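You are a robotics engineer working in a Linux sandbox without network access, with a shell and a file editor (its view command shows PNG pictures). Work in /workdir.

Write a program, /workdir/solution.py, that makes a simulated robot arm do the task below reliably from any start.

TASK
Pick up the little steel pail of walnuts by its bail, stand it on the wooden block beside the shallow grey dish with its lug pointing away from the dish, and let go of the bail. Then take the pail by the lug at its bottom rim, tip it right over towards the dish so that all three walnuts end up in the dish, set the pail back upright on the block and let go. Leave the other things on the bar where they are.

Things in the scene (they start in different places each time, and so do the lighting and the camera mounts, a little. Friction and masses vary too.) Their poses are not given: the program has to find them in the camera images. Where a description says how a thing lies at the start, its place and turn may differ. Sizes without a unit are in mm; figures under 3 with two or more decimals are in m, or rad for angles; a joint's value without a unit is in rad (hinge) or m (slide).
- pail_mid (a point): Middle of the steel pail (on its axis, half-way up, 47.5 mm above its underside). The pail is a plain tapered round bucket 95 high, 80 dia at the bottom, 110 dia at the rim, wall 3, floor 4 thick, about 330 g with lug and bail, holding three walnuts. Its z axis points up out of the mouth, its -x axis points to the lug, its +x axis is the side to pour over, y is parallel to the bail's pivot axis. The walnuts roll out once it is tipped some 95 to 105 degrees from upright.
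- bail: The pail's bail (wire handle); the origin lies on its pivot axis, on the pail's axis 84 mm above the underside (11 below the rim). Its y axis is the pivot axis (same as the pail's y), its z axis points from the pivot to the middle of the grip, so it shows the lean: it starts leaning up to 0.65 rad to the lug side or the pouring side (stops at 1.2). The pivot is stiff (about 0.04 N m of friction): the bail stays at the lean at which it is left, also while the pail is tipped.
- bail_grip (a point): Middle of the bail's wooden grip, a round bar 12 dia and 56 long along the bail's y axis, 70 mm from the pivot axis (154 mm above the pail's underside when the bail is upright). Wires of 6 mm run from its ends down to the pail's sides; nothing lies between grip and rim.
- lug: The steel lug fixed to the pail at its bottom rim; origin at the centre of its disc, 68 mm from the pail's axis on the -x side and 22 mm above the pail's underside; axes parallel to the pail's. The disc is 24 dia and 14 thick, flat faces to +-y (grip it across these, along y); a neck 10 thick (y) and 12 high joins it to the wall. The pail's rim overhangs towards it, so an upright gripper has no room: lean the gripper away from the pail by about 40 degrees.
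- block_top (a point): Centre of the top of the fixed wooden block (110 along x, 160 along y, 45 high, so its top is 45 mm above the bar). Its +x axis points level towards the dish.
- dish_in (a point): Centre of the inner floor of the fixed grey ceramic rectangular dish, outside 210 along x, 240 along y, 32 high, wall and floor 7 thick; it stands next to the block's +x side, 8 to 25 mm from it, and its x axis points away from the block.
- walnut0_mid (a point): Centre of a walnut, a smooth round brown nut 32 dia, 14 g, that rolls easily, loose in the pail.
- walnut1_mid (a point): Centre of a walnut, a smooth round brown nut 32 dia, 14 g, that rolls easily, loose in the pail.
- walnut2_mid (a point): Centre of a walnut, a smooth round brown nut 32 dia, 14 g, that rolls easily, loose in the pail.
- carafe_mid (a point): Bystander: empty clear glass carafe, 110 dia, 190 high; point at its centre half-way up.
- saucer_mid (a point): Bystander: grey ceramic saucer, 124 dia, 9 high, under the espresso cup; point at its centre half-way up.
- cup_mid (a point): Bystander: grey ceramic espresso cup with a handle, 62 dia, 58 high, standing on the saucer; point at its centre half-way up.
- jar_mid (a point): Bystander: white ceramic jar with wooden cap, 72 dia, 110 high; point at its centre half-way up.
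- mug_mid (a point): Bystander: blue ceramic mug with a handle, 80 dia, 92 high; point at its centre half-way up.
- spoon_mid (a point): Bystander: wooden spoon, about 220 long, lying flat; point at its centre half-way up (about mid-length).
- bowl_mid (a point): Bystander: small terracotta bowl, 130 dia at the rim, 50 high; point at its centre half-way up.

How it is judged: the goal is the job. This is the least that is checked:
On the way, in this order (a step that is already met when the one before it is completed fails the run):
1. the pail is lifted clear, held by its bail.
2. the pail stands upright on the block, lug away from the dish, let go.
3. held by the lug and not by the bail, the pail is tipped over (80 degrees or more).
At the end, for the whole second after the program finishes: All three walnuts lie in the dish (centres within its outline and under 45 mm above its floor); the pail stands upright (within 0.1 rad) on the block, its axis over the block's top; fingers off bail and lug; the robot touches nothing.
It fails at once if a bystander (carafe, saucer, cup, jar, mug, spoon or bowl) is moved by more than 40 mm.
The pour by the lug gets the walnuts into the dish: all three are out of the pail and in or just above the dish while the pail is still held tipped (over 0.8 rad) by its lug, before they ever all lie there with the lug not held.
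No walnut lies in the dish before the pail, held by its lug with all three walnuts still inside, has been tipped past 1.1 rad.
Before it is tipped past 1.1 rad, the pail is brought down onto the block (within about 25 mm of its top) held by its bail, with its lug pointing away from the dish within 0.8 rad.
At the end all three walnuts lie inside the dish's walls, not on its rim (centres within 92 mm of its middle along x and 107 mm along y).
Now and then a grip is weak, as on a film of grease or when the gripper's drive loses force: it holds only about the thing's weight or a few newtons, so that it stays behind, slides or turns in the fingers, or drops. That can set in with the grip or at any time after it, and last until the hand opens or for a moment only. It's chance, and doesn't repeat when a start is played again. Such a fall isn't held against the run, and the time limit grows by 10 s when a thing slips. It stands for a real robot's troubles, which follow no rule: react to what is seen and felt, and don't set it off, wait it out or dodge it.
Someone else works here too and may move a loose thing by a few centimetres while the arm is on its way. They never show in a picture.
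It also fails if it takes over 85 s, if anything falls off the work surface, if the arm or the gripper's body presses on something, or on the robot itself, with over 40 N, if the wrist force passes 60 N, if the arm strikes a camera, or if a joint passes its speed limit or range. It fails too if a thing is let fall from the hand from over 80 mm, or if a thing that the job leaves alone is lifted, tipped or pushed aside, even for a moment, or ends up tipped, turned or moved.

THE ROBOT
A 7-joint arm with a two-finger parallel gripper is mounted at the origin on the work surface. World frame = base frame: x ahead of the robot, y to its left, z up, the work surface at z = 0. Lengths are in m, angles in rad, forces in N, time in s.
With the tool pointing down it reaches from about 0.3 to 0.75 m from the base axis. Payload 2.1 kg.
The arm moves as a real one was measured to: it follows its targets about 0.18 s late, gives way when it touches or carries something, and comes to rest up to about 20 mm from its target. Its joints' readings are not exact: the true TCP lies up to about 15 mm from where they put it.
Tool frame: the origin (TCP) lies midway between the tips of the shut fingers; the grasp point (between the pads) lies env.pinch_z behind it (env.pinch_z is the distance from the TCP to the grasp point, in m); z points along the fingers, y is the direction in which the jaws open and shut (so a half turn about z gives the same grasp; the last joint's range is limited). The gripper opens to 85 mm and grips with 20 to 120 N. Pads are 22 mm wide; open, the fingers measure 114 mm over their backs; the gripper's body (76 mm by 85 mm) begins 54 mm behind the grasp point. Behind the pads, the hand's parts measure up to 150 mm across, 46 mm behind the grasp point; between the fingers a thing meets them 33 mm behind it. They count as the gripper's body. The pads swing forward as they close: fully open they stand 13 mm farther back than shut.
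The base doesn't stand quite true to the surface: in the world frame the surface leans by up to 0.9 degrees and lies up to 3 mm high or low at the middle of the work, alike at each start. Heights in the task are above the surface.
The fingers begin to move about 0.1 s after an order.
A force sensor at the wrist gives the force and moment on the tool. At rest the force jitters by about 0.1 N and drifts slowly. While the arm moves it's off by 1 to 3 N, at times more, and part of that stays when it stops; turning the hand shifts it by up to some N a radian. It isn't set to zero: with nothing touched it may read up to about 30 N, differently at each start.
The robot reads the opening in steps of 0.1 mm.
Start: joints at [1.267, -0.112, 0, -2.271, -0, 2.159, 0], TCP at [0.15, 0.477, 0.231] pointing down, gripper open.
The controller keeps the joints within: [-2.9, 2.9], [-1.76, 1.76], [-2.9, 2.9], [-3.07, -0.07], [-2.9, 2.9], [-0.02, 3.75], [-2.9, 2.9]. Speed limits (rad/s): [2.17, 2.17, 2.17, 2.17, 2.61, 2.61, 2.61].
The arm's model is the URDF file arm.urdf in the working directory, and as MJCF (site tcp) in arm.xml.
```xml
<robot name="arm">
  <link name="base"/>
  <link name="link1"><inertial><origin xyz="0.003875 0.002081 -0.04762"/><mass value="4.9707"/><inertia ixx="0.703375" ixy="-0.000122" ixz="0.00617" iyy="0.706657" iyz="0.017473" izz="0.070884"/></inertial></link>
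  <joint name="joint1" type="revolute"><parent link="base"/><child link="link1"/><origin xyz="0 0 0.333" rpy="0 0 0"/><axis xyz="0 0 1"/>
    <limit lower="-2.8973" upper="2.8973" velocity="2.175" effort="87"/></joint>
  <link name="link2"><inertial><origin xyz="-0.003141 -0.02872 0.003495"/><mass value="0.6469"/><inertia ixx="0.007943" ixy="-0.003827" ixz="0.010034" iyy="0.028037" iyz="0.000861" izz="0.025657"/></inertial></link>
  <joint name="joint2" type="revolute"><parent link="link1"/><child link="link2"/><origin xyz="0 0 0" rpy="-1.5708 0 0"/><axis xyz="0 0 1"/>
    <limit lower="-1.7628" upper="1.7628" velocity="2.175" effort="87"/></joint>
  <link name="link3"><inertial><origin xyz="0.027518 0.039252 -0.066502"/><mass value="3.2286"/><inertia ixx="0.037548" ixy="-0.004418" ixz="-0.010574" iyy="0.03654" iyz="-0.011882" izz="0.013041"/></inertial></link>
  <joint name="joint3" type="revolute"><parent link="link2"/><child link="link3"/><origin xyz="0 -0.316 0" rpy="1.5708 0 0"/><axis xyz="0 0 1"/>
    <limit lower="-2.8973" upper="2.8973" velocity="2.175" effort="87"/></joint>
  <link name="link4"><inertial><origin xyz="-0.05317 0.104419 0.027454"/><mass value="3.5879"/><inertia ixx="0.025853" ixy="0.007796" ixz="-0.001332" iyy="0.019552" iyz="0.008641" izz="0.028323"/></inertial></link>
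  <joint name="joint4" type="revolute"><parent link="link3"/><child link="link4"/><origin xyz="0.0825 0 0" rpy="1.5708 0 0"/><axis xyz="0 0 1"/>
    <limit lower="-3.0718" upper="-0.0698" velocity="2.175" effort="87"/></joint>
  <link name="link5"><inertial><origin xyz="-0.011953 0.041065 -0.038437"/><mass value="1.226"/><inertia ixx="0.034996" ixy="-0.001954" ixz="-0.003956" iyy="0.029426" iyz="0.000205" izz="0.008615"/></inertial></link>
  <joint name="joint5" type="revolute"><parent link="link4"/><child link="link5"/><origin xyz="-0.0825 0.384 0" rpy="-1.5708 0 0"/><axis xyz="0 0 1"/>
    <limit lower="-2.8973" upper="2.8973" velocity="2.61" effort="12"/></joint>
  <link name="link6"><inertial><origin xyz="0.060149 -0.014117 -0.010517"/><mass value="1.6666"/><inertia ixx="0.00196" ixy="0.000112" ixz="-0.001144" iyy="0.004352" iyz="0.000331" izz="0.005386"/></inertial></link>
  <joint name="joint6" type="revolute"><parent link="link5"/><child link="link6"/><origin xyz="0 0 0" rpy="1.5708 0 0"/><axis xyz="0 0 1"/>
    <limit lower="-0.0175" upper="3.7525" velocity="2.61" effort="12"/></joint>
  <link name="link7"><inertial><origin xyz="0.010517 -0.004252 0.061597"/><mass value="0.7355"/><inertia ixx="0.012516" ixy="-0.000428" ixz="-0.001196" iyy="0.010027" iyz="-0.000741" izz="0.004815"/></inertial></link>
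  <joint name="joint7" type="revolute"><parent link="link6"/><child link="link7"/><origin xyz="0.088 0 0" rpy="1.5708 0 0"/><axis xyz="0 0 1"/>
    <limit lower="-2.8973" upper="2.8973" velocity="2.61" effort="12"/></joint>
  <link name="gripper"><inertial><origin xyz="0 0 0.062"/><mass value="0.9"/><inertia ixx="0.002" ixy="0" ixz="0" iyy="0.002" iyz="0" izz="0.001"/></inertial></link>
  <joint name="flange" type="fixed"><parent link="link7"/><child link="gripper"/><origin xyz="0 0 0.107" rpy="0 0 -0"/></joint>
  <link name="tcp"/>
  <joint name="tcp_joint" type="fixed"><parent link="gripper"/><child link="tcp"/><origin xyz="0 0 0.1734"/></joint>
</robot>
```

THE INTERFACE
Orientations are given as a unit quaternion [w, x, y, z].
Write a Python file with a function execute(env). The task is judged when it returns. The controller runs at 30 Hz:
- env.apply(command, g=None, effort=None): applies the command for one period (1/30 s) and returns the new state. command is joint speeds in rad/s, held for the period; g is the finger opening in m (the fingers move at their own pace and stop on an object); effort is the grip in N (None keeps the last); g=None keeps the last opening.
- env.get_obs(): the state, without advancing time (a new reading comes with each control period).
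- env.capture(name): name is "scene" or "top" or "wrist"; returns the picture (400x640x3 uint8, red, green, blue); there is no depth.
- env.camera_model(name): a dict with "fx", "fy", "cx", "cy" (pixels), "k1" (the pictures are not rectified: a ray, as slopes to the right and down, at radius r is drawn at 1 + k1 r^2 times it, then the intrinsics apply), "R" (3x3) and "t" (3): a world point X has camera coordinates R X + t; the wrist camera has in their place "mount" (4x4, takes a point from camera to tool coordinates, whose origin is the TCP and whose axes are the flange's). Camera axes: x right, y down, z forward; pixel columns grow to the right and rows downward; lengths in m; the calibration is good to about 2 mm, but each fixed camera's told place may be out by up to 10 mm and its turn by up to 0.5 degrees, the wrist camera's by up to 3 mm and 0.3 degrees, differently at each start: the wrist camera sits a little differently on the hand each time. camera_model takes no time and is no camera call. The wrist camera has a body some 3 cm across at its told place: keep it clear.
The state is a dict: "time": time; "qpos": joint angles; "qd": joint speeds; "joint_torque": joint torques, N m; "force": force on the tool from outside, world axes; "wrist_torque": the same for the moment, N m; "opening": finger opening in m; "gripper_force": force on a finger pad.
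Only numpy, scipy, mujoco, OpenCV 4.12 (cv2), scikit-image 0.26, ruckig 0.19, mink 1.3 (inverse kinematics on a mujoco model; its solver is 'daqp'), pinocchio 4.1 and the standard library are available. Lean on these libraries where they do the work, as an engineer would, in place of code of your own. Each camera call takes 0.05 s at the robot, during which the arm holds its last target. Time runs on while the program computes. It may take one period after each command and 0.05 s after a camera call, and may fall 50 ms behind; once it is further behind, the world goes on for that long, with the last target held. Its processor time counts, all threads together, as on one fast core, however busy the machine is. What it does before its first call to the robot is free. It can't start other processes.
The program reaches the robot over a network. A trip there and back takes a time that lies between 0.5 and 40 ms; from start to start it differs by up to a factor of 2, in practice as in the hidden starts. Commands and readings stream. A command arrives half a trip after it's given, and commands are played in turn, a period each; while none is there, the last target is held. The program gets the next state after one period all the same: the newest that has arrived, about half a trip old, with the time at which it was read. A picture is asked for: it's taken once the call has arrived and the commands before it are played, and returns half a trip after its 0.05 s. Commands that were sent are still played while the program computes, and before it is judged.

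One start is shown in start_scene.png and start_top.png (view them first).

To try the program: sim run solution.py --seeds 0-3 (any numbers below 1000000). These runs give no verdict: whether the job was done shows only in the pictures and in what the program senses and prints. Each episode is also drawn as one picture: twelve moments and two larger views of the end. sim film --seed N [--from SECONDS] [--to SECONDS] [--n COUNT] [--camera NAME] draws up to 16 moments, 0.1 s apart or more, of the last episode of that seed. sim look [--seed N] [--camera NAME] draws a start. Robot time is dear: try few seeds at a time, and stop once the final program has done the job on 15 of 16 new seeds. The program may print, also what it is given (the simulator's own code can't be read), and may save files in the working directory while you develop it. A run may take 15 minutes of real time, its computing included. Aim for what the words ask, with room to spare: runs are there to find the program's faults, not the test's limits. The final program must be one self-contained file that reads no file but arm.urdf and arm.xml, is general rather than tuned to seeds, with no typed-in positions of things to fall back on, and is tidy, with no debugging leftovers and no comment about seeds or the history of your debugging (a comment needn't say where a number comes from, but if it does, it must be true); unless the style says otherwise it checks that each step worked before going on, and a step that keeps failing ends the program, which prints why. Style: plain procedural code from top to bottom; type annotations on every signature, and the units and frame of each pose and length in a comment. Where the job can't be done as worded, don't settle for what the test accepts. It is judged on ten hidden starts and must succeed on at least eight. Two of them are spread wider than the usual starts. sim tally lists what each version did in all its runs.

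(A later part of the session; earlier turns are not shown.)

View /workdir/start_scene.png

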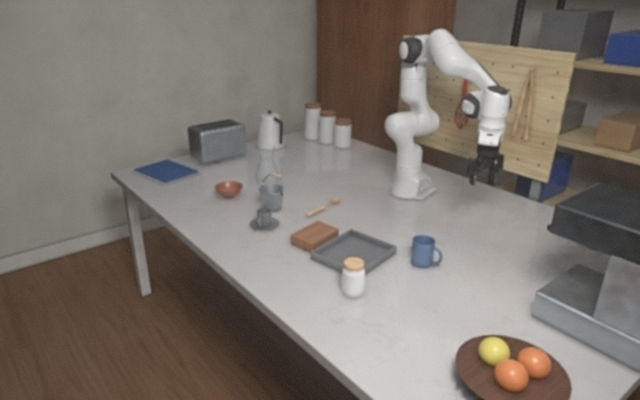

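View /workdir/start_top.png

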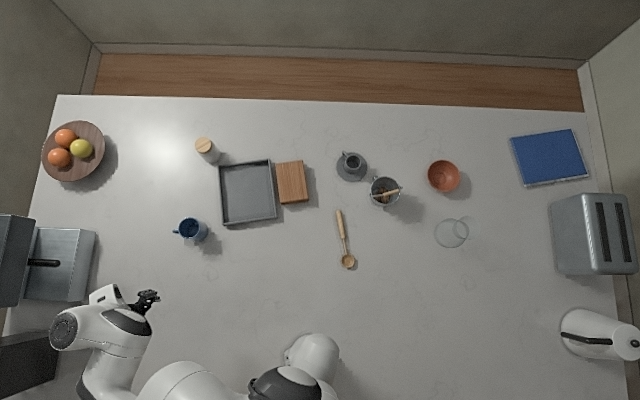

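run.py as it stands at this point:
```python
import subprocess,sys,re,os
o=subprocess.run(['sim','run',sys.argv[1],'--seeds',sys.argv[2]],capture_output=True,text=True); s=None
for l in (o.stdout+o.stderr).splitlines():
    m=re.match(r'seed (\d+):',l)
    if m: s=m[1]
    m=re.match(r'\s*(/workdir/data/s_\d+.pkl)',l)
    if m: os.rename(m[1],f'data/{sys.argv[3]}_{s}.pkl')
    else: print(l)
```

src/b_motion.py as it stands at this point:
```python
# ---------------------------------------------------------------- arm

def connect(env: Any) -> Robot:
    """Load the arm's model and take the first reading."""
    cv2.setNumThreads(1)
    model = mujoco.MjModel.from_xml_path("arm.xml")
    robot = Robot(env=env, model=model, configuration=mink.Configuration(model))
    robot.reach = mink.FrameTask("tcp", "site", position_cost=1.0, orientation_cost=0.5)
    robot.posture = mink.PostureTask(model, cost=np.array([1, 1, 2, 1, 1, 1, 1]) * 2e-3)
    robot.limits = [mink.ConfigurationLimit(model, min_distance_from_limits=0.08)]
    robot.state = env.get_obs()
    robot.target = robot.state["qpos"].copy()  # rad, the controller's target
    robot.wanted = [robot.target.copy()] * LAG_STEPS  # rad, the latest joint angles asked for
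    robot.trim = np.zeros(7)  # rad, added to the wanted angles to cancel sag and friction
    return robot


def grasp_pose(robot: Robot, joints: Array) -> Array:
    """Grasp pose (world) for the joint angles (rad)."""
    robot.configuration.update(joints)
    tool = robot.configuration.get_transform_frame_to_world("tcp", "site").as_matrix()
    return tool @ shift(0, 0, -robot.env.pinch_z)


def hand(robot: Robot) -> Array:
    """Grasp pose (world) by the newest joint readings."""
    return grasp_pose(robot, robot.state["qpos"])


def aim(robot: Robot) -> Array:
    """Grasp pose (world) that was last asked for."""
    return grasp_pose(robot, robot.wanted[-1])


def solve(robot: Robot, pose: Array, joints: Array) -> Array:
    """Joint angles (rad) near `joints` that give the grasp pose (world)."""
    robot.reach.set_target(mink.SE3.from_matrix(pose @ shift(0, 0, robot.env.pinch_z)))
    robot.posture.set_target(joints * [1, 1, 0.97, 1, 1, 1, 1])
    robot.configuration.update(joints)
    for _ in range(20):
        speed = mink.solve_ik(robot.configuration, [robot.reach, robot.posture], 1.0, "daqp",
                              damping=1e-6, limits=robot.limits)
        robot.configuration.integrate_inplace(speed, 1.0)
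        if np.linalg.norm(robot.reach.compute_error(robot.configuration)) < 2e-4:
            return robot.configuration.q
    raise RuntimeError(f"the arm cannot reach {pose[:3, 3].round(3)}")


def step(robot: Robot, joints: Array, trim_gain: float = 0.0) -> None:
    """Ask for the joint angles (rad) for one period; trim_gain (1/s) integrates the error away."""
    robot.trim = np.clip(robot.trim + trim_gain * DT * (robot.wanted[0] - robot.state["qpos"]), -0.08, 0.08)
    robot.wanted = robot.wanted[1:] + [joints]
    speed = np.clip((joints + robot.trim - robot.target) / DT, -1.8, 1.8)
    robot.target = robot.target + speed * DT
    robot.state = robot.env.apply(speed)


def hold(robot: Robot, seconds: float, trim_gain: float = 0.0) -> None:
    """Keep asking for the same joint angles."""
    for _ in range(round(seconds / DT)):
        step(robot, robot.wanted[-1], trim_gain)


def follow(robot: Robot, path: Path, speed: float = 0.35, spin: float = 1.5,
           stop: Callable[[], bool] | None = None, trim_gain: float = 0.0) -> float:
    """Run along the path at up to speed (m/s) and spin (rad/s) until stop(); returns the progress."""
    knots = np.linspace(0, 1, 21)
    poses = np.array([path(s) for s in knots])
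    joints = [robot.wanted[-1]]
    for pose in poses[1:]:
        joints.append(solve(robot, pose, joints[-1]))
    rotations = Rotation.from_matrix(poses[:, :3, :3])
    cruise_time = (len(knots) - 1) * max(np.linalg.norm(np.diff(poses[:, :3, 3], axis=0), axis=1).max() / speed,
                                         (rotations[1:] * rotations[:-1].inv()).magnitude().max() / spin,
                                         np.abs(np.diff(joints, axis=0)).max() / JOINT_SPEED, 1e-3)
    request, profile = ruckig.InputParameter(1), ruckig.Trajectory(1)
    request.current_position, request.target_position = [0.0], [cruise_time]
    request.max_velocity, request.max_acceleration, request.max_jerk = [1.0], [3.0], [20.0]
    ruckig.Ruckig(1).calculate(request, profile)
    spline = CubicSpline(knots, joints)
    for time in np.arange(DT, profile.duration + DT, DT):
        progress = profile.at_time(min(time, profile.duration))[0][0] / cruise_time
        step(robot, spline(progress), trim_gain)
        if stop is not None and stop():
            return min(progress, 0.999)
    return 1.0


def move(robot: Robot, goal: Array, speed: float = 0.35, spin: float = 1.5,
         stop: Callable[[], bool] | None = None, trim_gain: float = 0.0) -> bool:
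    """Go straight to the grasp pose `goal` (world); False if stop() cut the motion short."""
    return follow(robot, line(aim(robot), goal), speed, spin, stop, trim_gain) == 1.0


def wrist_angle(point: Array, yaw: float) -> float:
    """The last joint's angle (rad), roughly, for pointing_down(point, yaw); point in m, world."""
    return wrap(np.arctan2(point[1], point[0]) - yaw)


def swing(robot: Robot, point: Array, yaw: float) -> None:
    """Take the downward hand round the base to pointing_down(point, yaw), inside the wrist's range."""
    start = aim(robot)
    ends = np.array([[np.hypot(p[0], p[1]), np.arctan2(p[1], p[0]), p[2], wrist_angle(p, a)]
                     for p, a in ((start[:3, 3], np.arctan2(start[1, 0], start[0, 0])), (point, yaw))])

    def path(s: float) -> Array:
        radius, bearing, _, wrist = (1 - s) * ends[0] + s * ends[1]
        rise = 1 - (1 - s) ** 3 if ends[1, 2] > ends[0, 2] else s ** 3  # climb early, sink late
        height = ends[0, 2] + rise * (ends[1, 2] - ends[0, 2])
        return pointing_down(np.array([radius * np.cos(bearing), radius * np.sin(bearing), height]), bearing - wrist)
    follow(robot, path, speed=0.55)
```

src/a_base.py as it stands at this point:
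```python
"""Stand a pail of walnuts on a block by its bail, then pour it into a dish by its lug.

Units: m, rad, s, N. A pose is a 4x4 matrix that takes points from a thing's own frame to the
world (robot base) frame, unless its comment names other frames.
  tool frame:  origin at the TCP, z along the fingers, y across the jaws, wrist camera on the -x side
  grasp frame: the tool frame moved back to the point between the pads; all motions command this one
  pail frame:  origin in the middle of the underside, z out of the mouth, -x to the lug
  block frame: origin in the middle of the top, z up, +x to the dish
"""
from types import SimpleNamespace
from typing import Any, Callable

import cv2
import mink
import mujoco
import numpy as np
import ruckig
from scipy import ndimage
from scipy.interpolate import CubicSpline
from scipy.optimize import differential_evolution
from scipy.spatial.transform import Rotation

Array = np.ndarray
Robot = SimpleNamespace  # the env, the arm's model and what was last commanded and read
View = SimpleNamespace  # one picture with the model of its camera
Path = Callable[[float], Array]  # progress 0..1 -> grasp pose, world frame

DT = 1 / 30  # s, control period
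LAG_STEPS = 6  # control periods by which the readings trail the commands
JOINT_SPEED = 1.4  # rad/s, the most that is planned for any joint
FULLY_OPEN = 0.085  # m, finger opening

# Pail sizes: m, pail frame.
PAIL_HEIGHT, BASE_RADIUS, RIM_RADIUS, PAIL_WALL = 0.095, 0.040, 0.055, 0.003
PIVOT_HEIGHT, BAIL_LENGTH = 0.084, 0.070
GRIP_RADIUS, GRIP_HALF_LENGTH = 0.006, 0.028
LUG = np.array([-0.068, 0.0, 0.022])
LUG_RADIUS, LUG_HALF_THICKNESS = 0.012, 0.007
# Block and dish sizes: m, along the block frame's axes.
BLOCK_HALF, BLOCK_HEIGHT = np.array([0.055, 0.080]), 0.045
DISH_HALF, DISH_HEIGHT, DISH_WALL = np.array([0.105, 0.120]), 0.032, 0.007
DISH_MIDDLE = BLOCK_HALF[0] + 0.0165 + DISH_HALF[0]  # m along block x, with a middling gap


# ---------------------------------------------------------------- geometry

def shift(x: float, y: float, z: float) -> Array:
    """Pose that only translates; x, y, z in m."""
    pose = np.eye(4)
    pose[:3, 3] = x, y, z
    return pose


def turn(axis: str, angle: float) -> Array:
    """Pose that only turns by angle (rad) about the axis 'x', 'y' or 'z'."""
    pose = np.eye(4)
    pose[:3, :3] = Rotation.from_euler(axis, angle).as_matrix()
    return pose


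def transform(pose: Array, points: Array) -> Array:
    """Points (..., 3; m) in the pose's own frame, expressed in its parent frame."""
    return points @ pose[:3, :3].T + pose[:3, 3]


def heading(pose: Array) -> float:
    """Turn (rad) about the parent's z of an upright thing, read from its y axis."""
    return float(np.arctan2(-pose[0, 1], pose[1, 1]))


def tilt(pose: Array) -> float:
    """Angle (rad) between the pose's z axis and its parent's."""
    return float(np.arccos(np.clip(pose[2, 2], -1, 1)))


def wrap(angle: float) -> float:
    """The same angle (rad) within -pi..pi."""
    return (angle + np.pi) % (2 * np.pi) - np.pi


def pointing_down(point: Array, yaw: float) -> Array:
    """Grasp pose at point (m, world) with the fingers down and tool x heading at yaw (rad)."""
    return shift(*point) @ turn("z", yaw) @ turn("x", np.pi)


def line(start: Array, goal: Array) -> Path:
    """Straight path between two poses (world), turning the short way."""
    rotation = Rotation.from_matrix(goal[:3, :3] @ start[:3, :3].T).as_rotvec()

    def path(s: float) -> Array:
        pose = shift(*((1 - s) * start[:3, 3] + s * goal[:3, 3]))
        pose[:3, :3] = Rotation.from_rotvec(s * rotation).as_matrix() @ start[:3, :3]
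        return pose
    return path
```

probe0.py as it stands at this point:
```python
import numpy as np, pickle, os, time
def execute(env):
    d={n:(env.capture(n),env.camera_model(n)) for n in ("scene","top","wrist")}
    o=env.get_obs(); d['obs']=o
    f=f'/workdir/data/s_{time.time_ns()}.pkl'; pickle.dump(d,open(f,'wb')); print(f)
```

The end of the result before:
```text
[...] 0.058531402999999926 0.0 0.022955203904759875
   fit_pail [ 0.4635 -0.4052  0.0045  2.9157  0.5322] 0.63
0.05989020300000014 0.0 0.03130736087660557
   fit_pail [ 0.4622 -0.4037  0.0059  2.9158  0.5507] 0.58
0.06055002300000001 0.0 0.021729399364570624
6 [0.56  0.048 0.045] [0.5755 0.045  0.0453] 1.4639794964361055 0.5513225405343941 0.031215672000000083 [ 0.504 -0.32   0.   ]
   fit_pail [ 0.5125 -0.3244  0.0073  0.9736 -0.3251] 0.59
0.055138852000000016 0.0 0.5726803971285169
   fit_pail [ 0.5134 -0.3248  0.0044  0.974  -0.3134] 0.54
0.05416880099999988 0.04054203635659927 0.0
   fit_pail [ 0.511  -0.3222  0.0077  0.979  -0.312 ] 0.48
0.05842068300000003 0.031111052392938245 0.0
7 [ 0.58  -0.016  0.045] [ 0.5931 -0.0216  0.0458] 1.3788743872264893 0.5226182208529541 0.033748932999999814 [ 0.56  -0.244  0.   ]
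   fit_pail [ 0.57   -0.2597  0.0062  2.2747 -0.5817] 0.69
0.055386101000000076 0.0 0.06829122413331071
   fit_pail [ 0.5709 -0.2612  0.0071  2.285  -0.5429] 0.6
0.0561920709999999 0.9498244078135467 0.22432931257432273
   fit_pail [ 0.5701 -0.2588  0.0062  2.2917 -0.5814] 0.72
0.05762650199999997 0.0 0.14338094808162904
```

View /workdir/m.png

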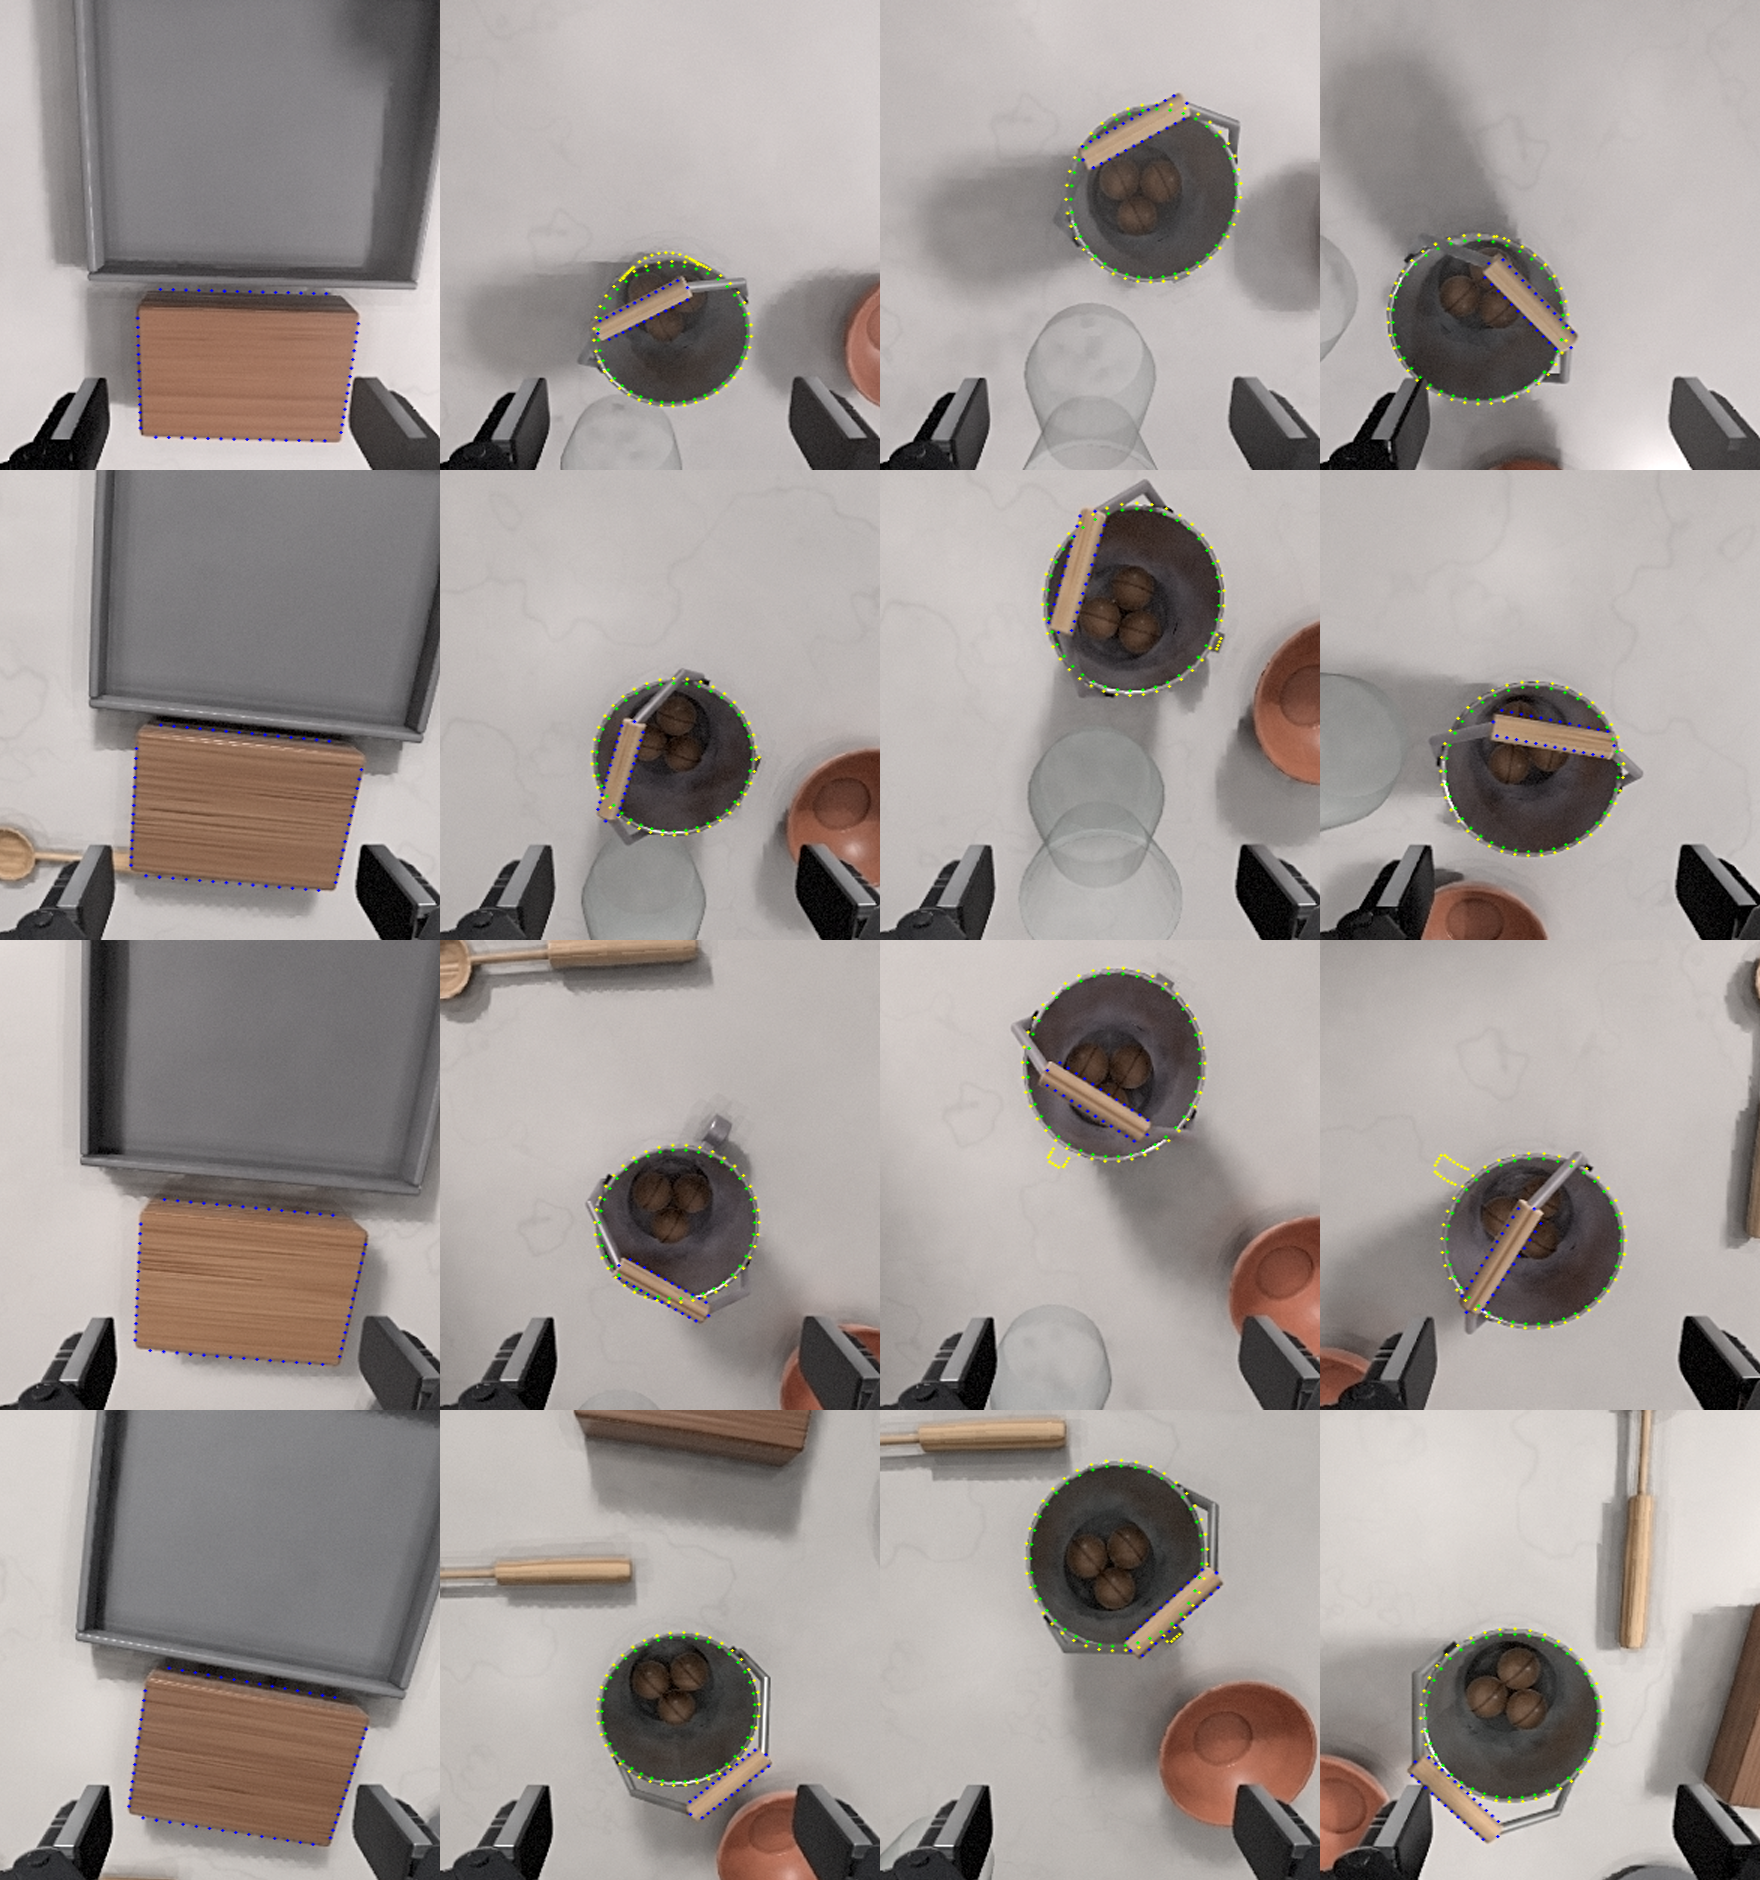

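```bash
cd /workdir; python - <<'E'
s=open('src/b_motion.py').read()
s=s.replace("trim_gain: float = 0.0","trim_gain: float = TRIM_GAIN")
s=s.replace("""    robot.state = robot.env.apply(speed)
""","""    robot.state = robot.env.apply(speed, robot.opening, GRIP_FORCE)
    robot.forces = robot.forces[-3:] + [robot.state["force"]]
    LOG.append((robot.state, joints, robot.target))  #DBG


LOG = []  #DBG
def force(robot: Robot) -> Array:
    \"\"\"Force on the tool (N, world axes, not zeroed), averaged over the last few periods.\"\"\"
    return np.mean(robot.forces, axis=0)
""")
s=s.replace("""    return robot
""","""    robot.opening = FULLY_OPEN  # m, the finger opening asked for
    robot.forces = [robot.state["force"]]  # N, world axes, the latest readings
    return robot
""",1)
s=s.replace("""(point, yaw))])
""","""(point, yaw))])
    ends[0, 3] = robot.wanted[-1][6] + wrap(ends[0, 3] - robot.wanted[-1][6])
""")
s+='''def set_fingers(robot: Robot, opening: float) -> float:
    """Move the fingers towards an opening (m), wait until they stop, and return where (m)."""
    robot.opening = opening
    hold(robot, 0.25, trim_gain=0)
    for _ in range(10):
        before = robot.state["opening"]
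        hold(robot, 0.1, trim_gain=0)
        if abs(robot.state["opening"] - before) < 0.0003:
            break
    return robot.state["opening"]


def bumped(robot: Robot, limit: float) -> Callable[[], bool]:
    """A test that is true once the force on the tool differs from now by more than limit (N)."""
    start = force(robot)
    return lambda: np.linalg.norm(force(robot) - start) > limit


'''
open('src/b_motion.py','w').write(s)
s=open('src/a_base.py').read()
s=s.replace("FULLY_OPEN = 0.085  # m, finger opening\n","""TRIM_GAIN = 2.5  # 1/s, how fast the joints' errors are integrated away
FULLY_OPEN, HALF_OPEN = 0.085, 0.045  # m, finger openings
GRIP_FORCE = 120.0  # N
""")
open('src/a_base.py','w').write(s)
E
cat > src/e_task.py <<'E'
LUG_LEAN = 0.78
BAIL_REST = -0.3
def D(robot,*a): print(round(robot.state['time'],2),*[np.round(x,4) if not isinstance(x,str) else x for x in a],'| F',force(robot).round(1),'o',round(robot.state['opening']*1e3,1),round(robot.state['gripper_force']),'e',((hand(robot)-aim(robot))[:3,3]*1e3).round(1))
def look_down_on(robot, point, yaw):
    swing(robot, point + 0.06*np.array([np.cos(yaw), np.sin(yaw), 0]) + [0, 0, 0.245 - point[2]], yaw)
    hold(robot, 0.35)
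    return look(robot, "wrist")
def refind(robot, pail):
    view = look(robot, 'wrist')
    p, lean, q = search_pail(view, pail[:3, 3])
    if p[:3, 0] @ pail[:3, 0] < 0:
        p, lean, q = fit_pail([view], p @ turn('z', np.pi), -lean)
    return p, lean
def lug_grasp(pail, lean, back):
    return pail @ shift(*LUG) @ turn('y', np.pi - lean) @ shift(0, 0, -back)
def tipped(angle):
    slope = max(angle - np.arctan2(PAIL_HEIGHT, RIM_RADIUS - BASE_RADIUS), 0)
    rise = max(0.005*np.tan(slope), 0.037*np.tan(slope) - 0.013, 0.096*np.sin(slope) - 0.038)
    return shift(BASE_RADIUS + 0.01*min(angle/1.4, 1), 0, 0.012 + rise) @ turn('y', angle) @ shift(-BASE_RADIUS, 0, 0)
def job(robot):
    top = look(robot, 'top')
    block = spot_block(top); near = spot_pail(top, 0)[0]
    block, q = fit_block(look_down_on(robot, block[:3, 3], heading(block) - np.pi/2), block)
    D(robot, 'block', block[:3, 3], heading(block), q)
    bearing = np.arctan2(near[1], near[0])
    pail, lean, q = search_pail(look_down_on(robot, near, bearing), near)
    yaw = bearing + wrap(2*(heading(pail) - np.pi/2 - bearing))/2
    ev = []
    for flip in (0, np.pi):
        p = pail @ turn('z', flip)
        v = look_down_on(robot, transform(p, -0.09*X_AXIS), yaw)
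        p, l, q = fit_pail([v], p, lean*np.cos(flip))
        ev.append((lug_evidence(v, p), p, l))
    D(robot, 'lug', [e[0] for e in ev])
    _, pail, lean = max(ev, key=lambda e: e[0])
    swing(robot, np.array([*grip_pose(pail, lean)[:2, 3], 0.24]), heading(pail) - np.pi/2)
    robot.opening = HALF_OPEN
    move(robot, pointing_down(grip_pose(pail, lean)[:3, 3] + .06*Z_AXIS, heading(pail) - np.pi/2)); hold(robot, .4)
    pail, lean = refind(robot, pail)
    move(robot, pointing_down(grip_pose(pail, lean)[:3, 3] - .003*Z_AXIS, heading(pail) - np.pi/2), .12); hold(robot, .5)
    look(robot, 'wrist'); D(robot, 'at bail')
    set_fingers(robot, 0); D(robot, 'shut'); held = np.linalg.inv(pail) @ hand(robot)
    move(robot, shift(0, 0, .08) @ aim(robot), .15); hold(robot, .3); D(robot, 'lifted'); look(robot, 'wrist'); look(robot, 'scene')
    goal = block @ held
    a = aim(robot); b0 = np.arctan2(a[1, 3], a[0, 3]); b1 = np.arctan2(goal[1, 3], goal[0, 3])
    move(robot, pointing_down(goal[:3, 3] + .035*Z_AXIS, np.arctan2(a[1, 0], a[0, 0]) + b1 - b0))
    swing(robot, goal[:3, 3] + .02*Z_AXIS, np.arctan2(goal[1, 0], goal[0, 0])); hold(robot, .4); D(robot, 'over'); look(robot, 'wrist')
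    for z in (.008, .004, 0, -.004):
        move(robot, shift(0, 0, z) @ goal, .04, trim_gain=0); hold(robot, .4, 0); D(robot, 'down', z)
    if lean > BAIL_REST + .1:
        pivot = aim(robot) @ np.linalg.inv(held) @ shift(0, 0, PIVOT_HEIGHT); rel = np.linalg.inv(pivot) @ aim(robot)
        follow(robot, lambda s: pivot @ turn('y', s*(BAIL_REST - lean)) @ rel, spin=.7); hold(robot, .3, 0); D(robot, 'swung'); look(robot, 'wrist')
    set_fingers(robot, HALF_OPEN); D(robot, 'open')
    move(robot, shift(0, 0, .01) @ aim(robot) @ shift(0, 0, -.05))
    move(robot, lug_grasp(block, .6, .16)); hold(robot, .4)
    pail, lean = refind(robot, block); D(robot, 'placed', (np.linalg.inv(block) @ pail)[:3, 3])
    move(robot, lug_grasp(pail, LUG_LEAN, .05)); hold(robot, .5)
    pail, lean, q = fit_pail([look(robot, 'wrist')], pail, lean)
    move(robot, lug_grasp(pail, LUG_LEAN, .006), .1); hold(robot, .6)
    pail, lean, q = fit_pail([look(robot, 'wrist')], pail, lean); D(robot, 'at lug')
    set_fingers(robot, 0); D(robot, 'shut')
    pail, lean, q = fit_pail([look(robot, 'wrist')], pail, lean)
    held = np.linalg.inv(pail) @ hand(robot)
    base = block.copy(); base[2, 3] = pail[2, 3]
    move(robot, base @ tipped(0) @ held, .08); hold(robot, .4); D(robot, 'lifted'); look(robot, 'wrist')
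    for a0, a1, sp in ((0, 1.4, .7), (1.4, 2.0, .35), (2.0, 0, .9)):
        follow(robot, lambda s: base @ tipped(a0 + s*(a1 - a0)) @ held, spin=sp); hold(robot, .7); D(robot, 'tipped', a1)
        look(robot, 'wrist'); look(robot, 'scene'); look(robot, 'top')
    for z in (.004, 0, -.003):
        move(robot, shift(0, 0, z) @ base @ held, .04, trim_gain=0); hold(robot, .4, 0); D(robot, 'down', z)
    set_fingers(robot, HALF_OPEN); D(robot, 'open')
    move(robot, lug_grasp(base, .7, .16), .2); hold(robot, .4)
    pail, lean = refind(robot, block); look(robot, 'top')
def execute(env):
    robot = connect(env)
    try: job(robot)
    except Exception:
        import traceback; print(traceback.format_exc())
    import pickle, time
    for v in VIEWS: v.picture = v.picture.astype('u1'); v.clear = v.clear.astype('u1')
    f = f'/workdir/data/s_{time.time_ns()}.pkl'; pickle.dump((VIEWS, LOG), open(f, 'wb')); print(f)
E
cat src/[abcd]_*.py > lib.py; cat src/*.py > dev.py; python run.py dev.py 0-1 r
```

```text
seed 0: ran (49.02 s, 0.9 s of it while the program computed)
  peaks (forces smoothed over 0.04 s; joint_speed as a share of its limit): {'wrist_N': 9.77, 'joint_speed': 0.58}
  printed:
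    block score 1.695967
    pail scores [0.86 0.76 0.64]
    2.98 block [ 0.5745 -0.0436  0.046 ] 1.2619 0.5839 | F [ 9.2 -6.  -7.5] o 85.0 0 e [ 2.7  1.4 -0.5]
       fit_pail [ 0.5135 -0.322   0.0037  1.6218 -0.1333] 0.58
       fit_pail [ 5.1180e-01 -3.2180e-01  2.0000e-04  1.5668e+00 -1.2680e-01] 0.5
       fit_pail [ 0.5073 -0.3265  0.0048 -1.5776  0.1323] 0.58
    7.17 lug [0.0533 0.6199] | F [ 8.8 -2.3 -6.3] o 85.0 0 e [-10.4   3.8  12.5]
       fit_pail [ 0.5065 -0.3276  0.0044  1.5672 -0.1422] 0.51
       fit_pail [ 0.5063 -0.3276  0.0039 -1.5746  0.1443] 0.56
    12.5 at bail | F [-7.9 -4.5 -7.2] o 45.0 0 e [ 2.3 -1.5 -3.8]
    13.07 shut | F [-7.3 -4.9 -7.7] o 8.9 117 e [ 3.2 -2.  -0.2]
    14.4 lifted | F [ -7.7  -4.9 -10.1] o 8.9 117 e [-5.2  3.  10.5]
    18.47 over | F [  9.1  -5.2 -10.6] o 8.9 117 e [ 1.7  0.3 -1.7]
    19.76 down 0.008 | F [  9.2  -5.  -10.6] o 8.9 117 e [-1.  -1.3 -0.1]
    20.73 down 0.004 | F [  9.3  -5.1 -10.5] o 8.9 117 e [-0.8 -1.2  0.2]
    21.69 down 0 | F [ 8.7 -4.9 -8.3] o 8.9 117 e [-0.3 -0.9  4. ]
    22.66 down -0.004 | F [ 8.5 -4.7 -6.3] o 8.9 117 e [ 0.3 -0.3  7.6]
    24.09 swung | F [11.1 -5.5  1.2] o 8.9 118 e [ 3.2 -6.9  4.1]
    24.73 open | F [ 9.1 -5.  -6.9] o 45.0 0 e [ -7.5  -4.  -13.7]
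       fit_pail [ 0.5792 -0.0509  0.0419  1.2694 -0.2809] 0.62
    27.43 placed [-0.0055 -0.0067 -0.0042] | F [ -0.6 -10.  -12.2] o 45.0 0 e [ 1.  -2.9 -1.2]
       fit_pail [ 0.5798 -0.0501  0.045   1.2744 -0.2512] 0.63
       fit_pail [ 0.5787 -0.0505  0.0441  1.2697 -0.2413] 0.62
    30.51 at lug | F [  0.2  -9.3 -13. ] o 45.0 0 e [-0.9  3.3 -3.7]
    30.98 shut | F [ -0.5  -9.2 -13. ] o 12.1 117 e [-0.8  1.8 -3.4]
       fit_pail [ 0.5798 -0.0502  0.0443  1.2547 -0.2586] 0.59
    32.11 lifted | F [  0.1  -9.1 -16.1] o 12.1 117 e [ 3.3 -2.2 -1. ]
    35.38 tipped 1.4 | F [ -0.6 -10.8  -4.6] o 12.0 124 e [ 9.5 -2.   0.4]
    38.48 tipped 2.0 | F [ 1.  -7.5 -1.7] o 12.0 124 e [ 2.4  1.6 -1.4]
    42.11 tipped 0 | F [  0.3  -9.2 -16.1] o 12.0 124 e [11.1  0.5 -1.7]
    43.4 down 0.004 | F [  0.3  -9.4 -15.7] o 12.0 124 e [5.8 1.7 6.3]
    44.37 down 0 | F [  0.1  -9.4 -16. ] o 12.0 124 e [4.2 1.9 8.5]
    45.27 down -0.003 | F [  0.1  -9.4 -16. ] o 12.0 124 e [2.7 2.2 8.3]
    45.73 open | F [  0.1  -9.2 -13.1] o 45.0 0 e [3.  2.3 8.4]
       fit_pail [ 0.5754 -0.045   0.0433  1.3224 -0.2951] 0.59
seed 1: ran (49.66 s, 0.89 s of it while the program computed)
  peaks (forces smoothed over 0.04 s; joint_speed as a share of its limit): {'wrist_N': 16.76, 'joint_speed': 0.59}
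  printed:
    block score 1.7968383
    pail scores [1.01 0.8  0.63]
    2.61 block [0.5952 0.1552 0.0425] 1.8137 0.5602 | F [-5.  -5.  -1.8] o 85.0 0 e [ 5.5  1.4 -0.7]
       fit_pail [ 0.4628 -0.4467  0.0063  2.3019  0.6236] 0.54
       fit_pail [ 0.4635 -0.4443  0.0032  2.283   0.6839] 0.55
       fit_pail [ 0.4622 -0.4481  0.007  -0.8421 -0.6215] 0.43
    8.62 lug [0.607  0.0219] | F [-2.2 -5.2 -2.2] o 85.0 0 e [-9.5  8.6  1.6]
       fit_pail [ 0.4631 -0.4476  0.0059  2.2862  0.635 ] 0.5
    11.97 at bail | F [-2.4 -5.3 -1.7] o 45.0 0 e [ 0.9 -0.5 -2.2]
    12.53 shut | F [-2.4 -5.3 -2.7] o 8.9 117 e [ 2.3 -1.7 -0.5]
    13.87 lifted | F [-2.  -5.4 -6.4] o 8.9 117 e [-0.5  2.  12. ]
    18.3 over | F [-4.9 -5.  -5.9] o 8.9 117 e [-2.5 -1.7  1.6]
    19.6 down 0.008 | F [-4.9 -5.  -5.9] o 8.9 117 e [-2.3  2.1  1.8]
    20.57 down 0.004 | F [-5.1 -4.9 -5.7] o 8.9 117 e [-2.   1.8  3.7]
    21.53 down 0 | F [-5.6 -4.9 -3.6] o 8.9 117 e [-1.6  1.9  7.3]
    22.5 down -0.004 | F [-6.  -4.8 -1.8] o 8.9 117 e [-1.2  2.2 10.9]
    24.63 swung | F [-3.8 -9.6  6.4] o 8.9 119 e [ 0.1 -1.3  6. ]
    25.27 open | F [-4.5 -6.3 -7. ] o 45.0 0 e [ -5.6   4.5 -23. ]
       fit_pail [ 0.5956  0.156   0.0397  1.8153 -0.4102] 0.5
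    28.11 placed [ 0.0007 -0.0006 -0.0028] | F [-7.  -0.2 -0.5] o 45.0 0 e [ 0.8 -0.7 -1.8]
       fit_pail [ 0.5952  0.1588  0.043   1.8052 -0.4996] 0.41
       fit_pail [ 0.594   0.1579  0.0417  1.8171 -0.4782] 0.44
    31.24 at lug | F [-6.9 -1.3 -0.9] o 45.0 0 e [-2.7  0.9 -0.1]
    31.71 shut | F [-7.4 -1.2 -0.1] o 12.1 117 e [-2.3  0.2  0. ]
       fit_pail [ 0.5939  0.1588  0.0419  1.8804 -0.4573] 0.34
    32.84 lifted | F [-7.1 -1.  -4.5] o 12.0 119 e [ 1.9 -2.8 -3.4]
    36.11 tipped 1.4 | F [-8.6  4.1 -8.9] o 11.9 125 e [ 7.7  0.8 -2.4]
    39.22 tipped 2.0 | F [ -8.4   4.2 -11.9] o 11.9 125 e [ 2.2  1.1 -0.8]
    42.85 tipped 0 | F [-7.  -1.5 -4.7] o 11.9 125 e [ 9.6  6.4 -0.5]
    44.16 down 0.004 | F [-6.9 -1.3 -4.1] o 11.9 125 e [2.4 2.7 5.6]
    45.12 down 0 | F [-6.8 -1.5 -0.8] o 11.9 125 e [2.2 2.4 8.9]
    46.02 down -0.003 | F [-7.7 -1.9  0.6] o 11.9 125 e [ 2.6  2.7 11.6]
    46.49 open | F [-7.2 -1.1 -0.5] o 45.0 0 e [ 2.5  3.1 11.5]
       fit_pail [ 0.533   0.1982  0.0337  2.1188 -1.0235] 0.21
seed 0 drawn, picture: /workdir/pics/film_21_0.png
seed 1 drawn, picture: /workdir/pics/film_21_1.png
2 run
```

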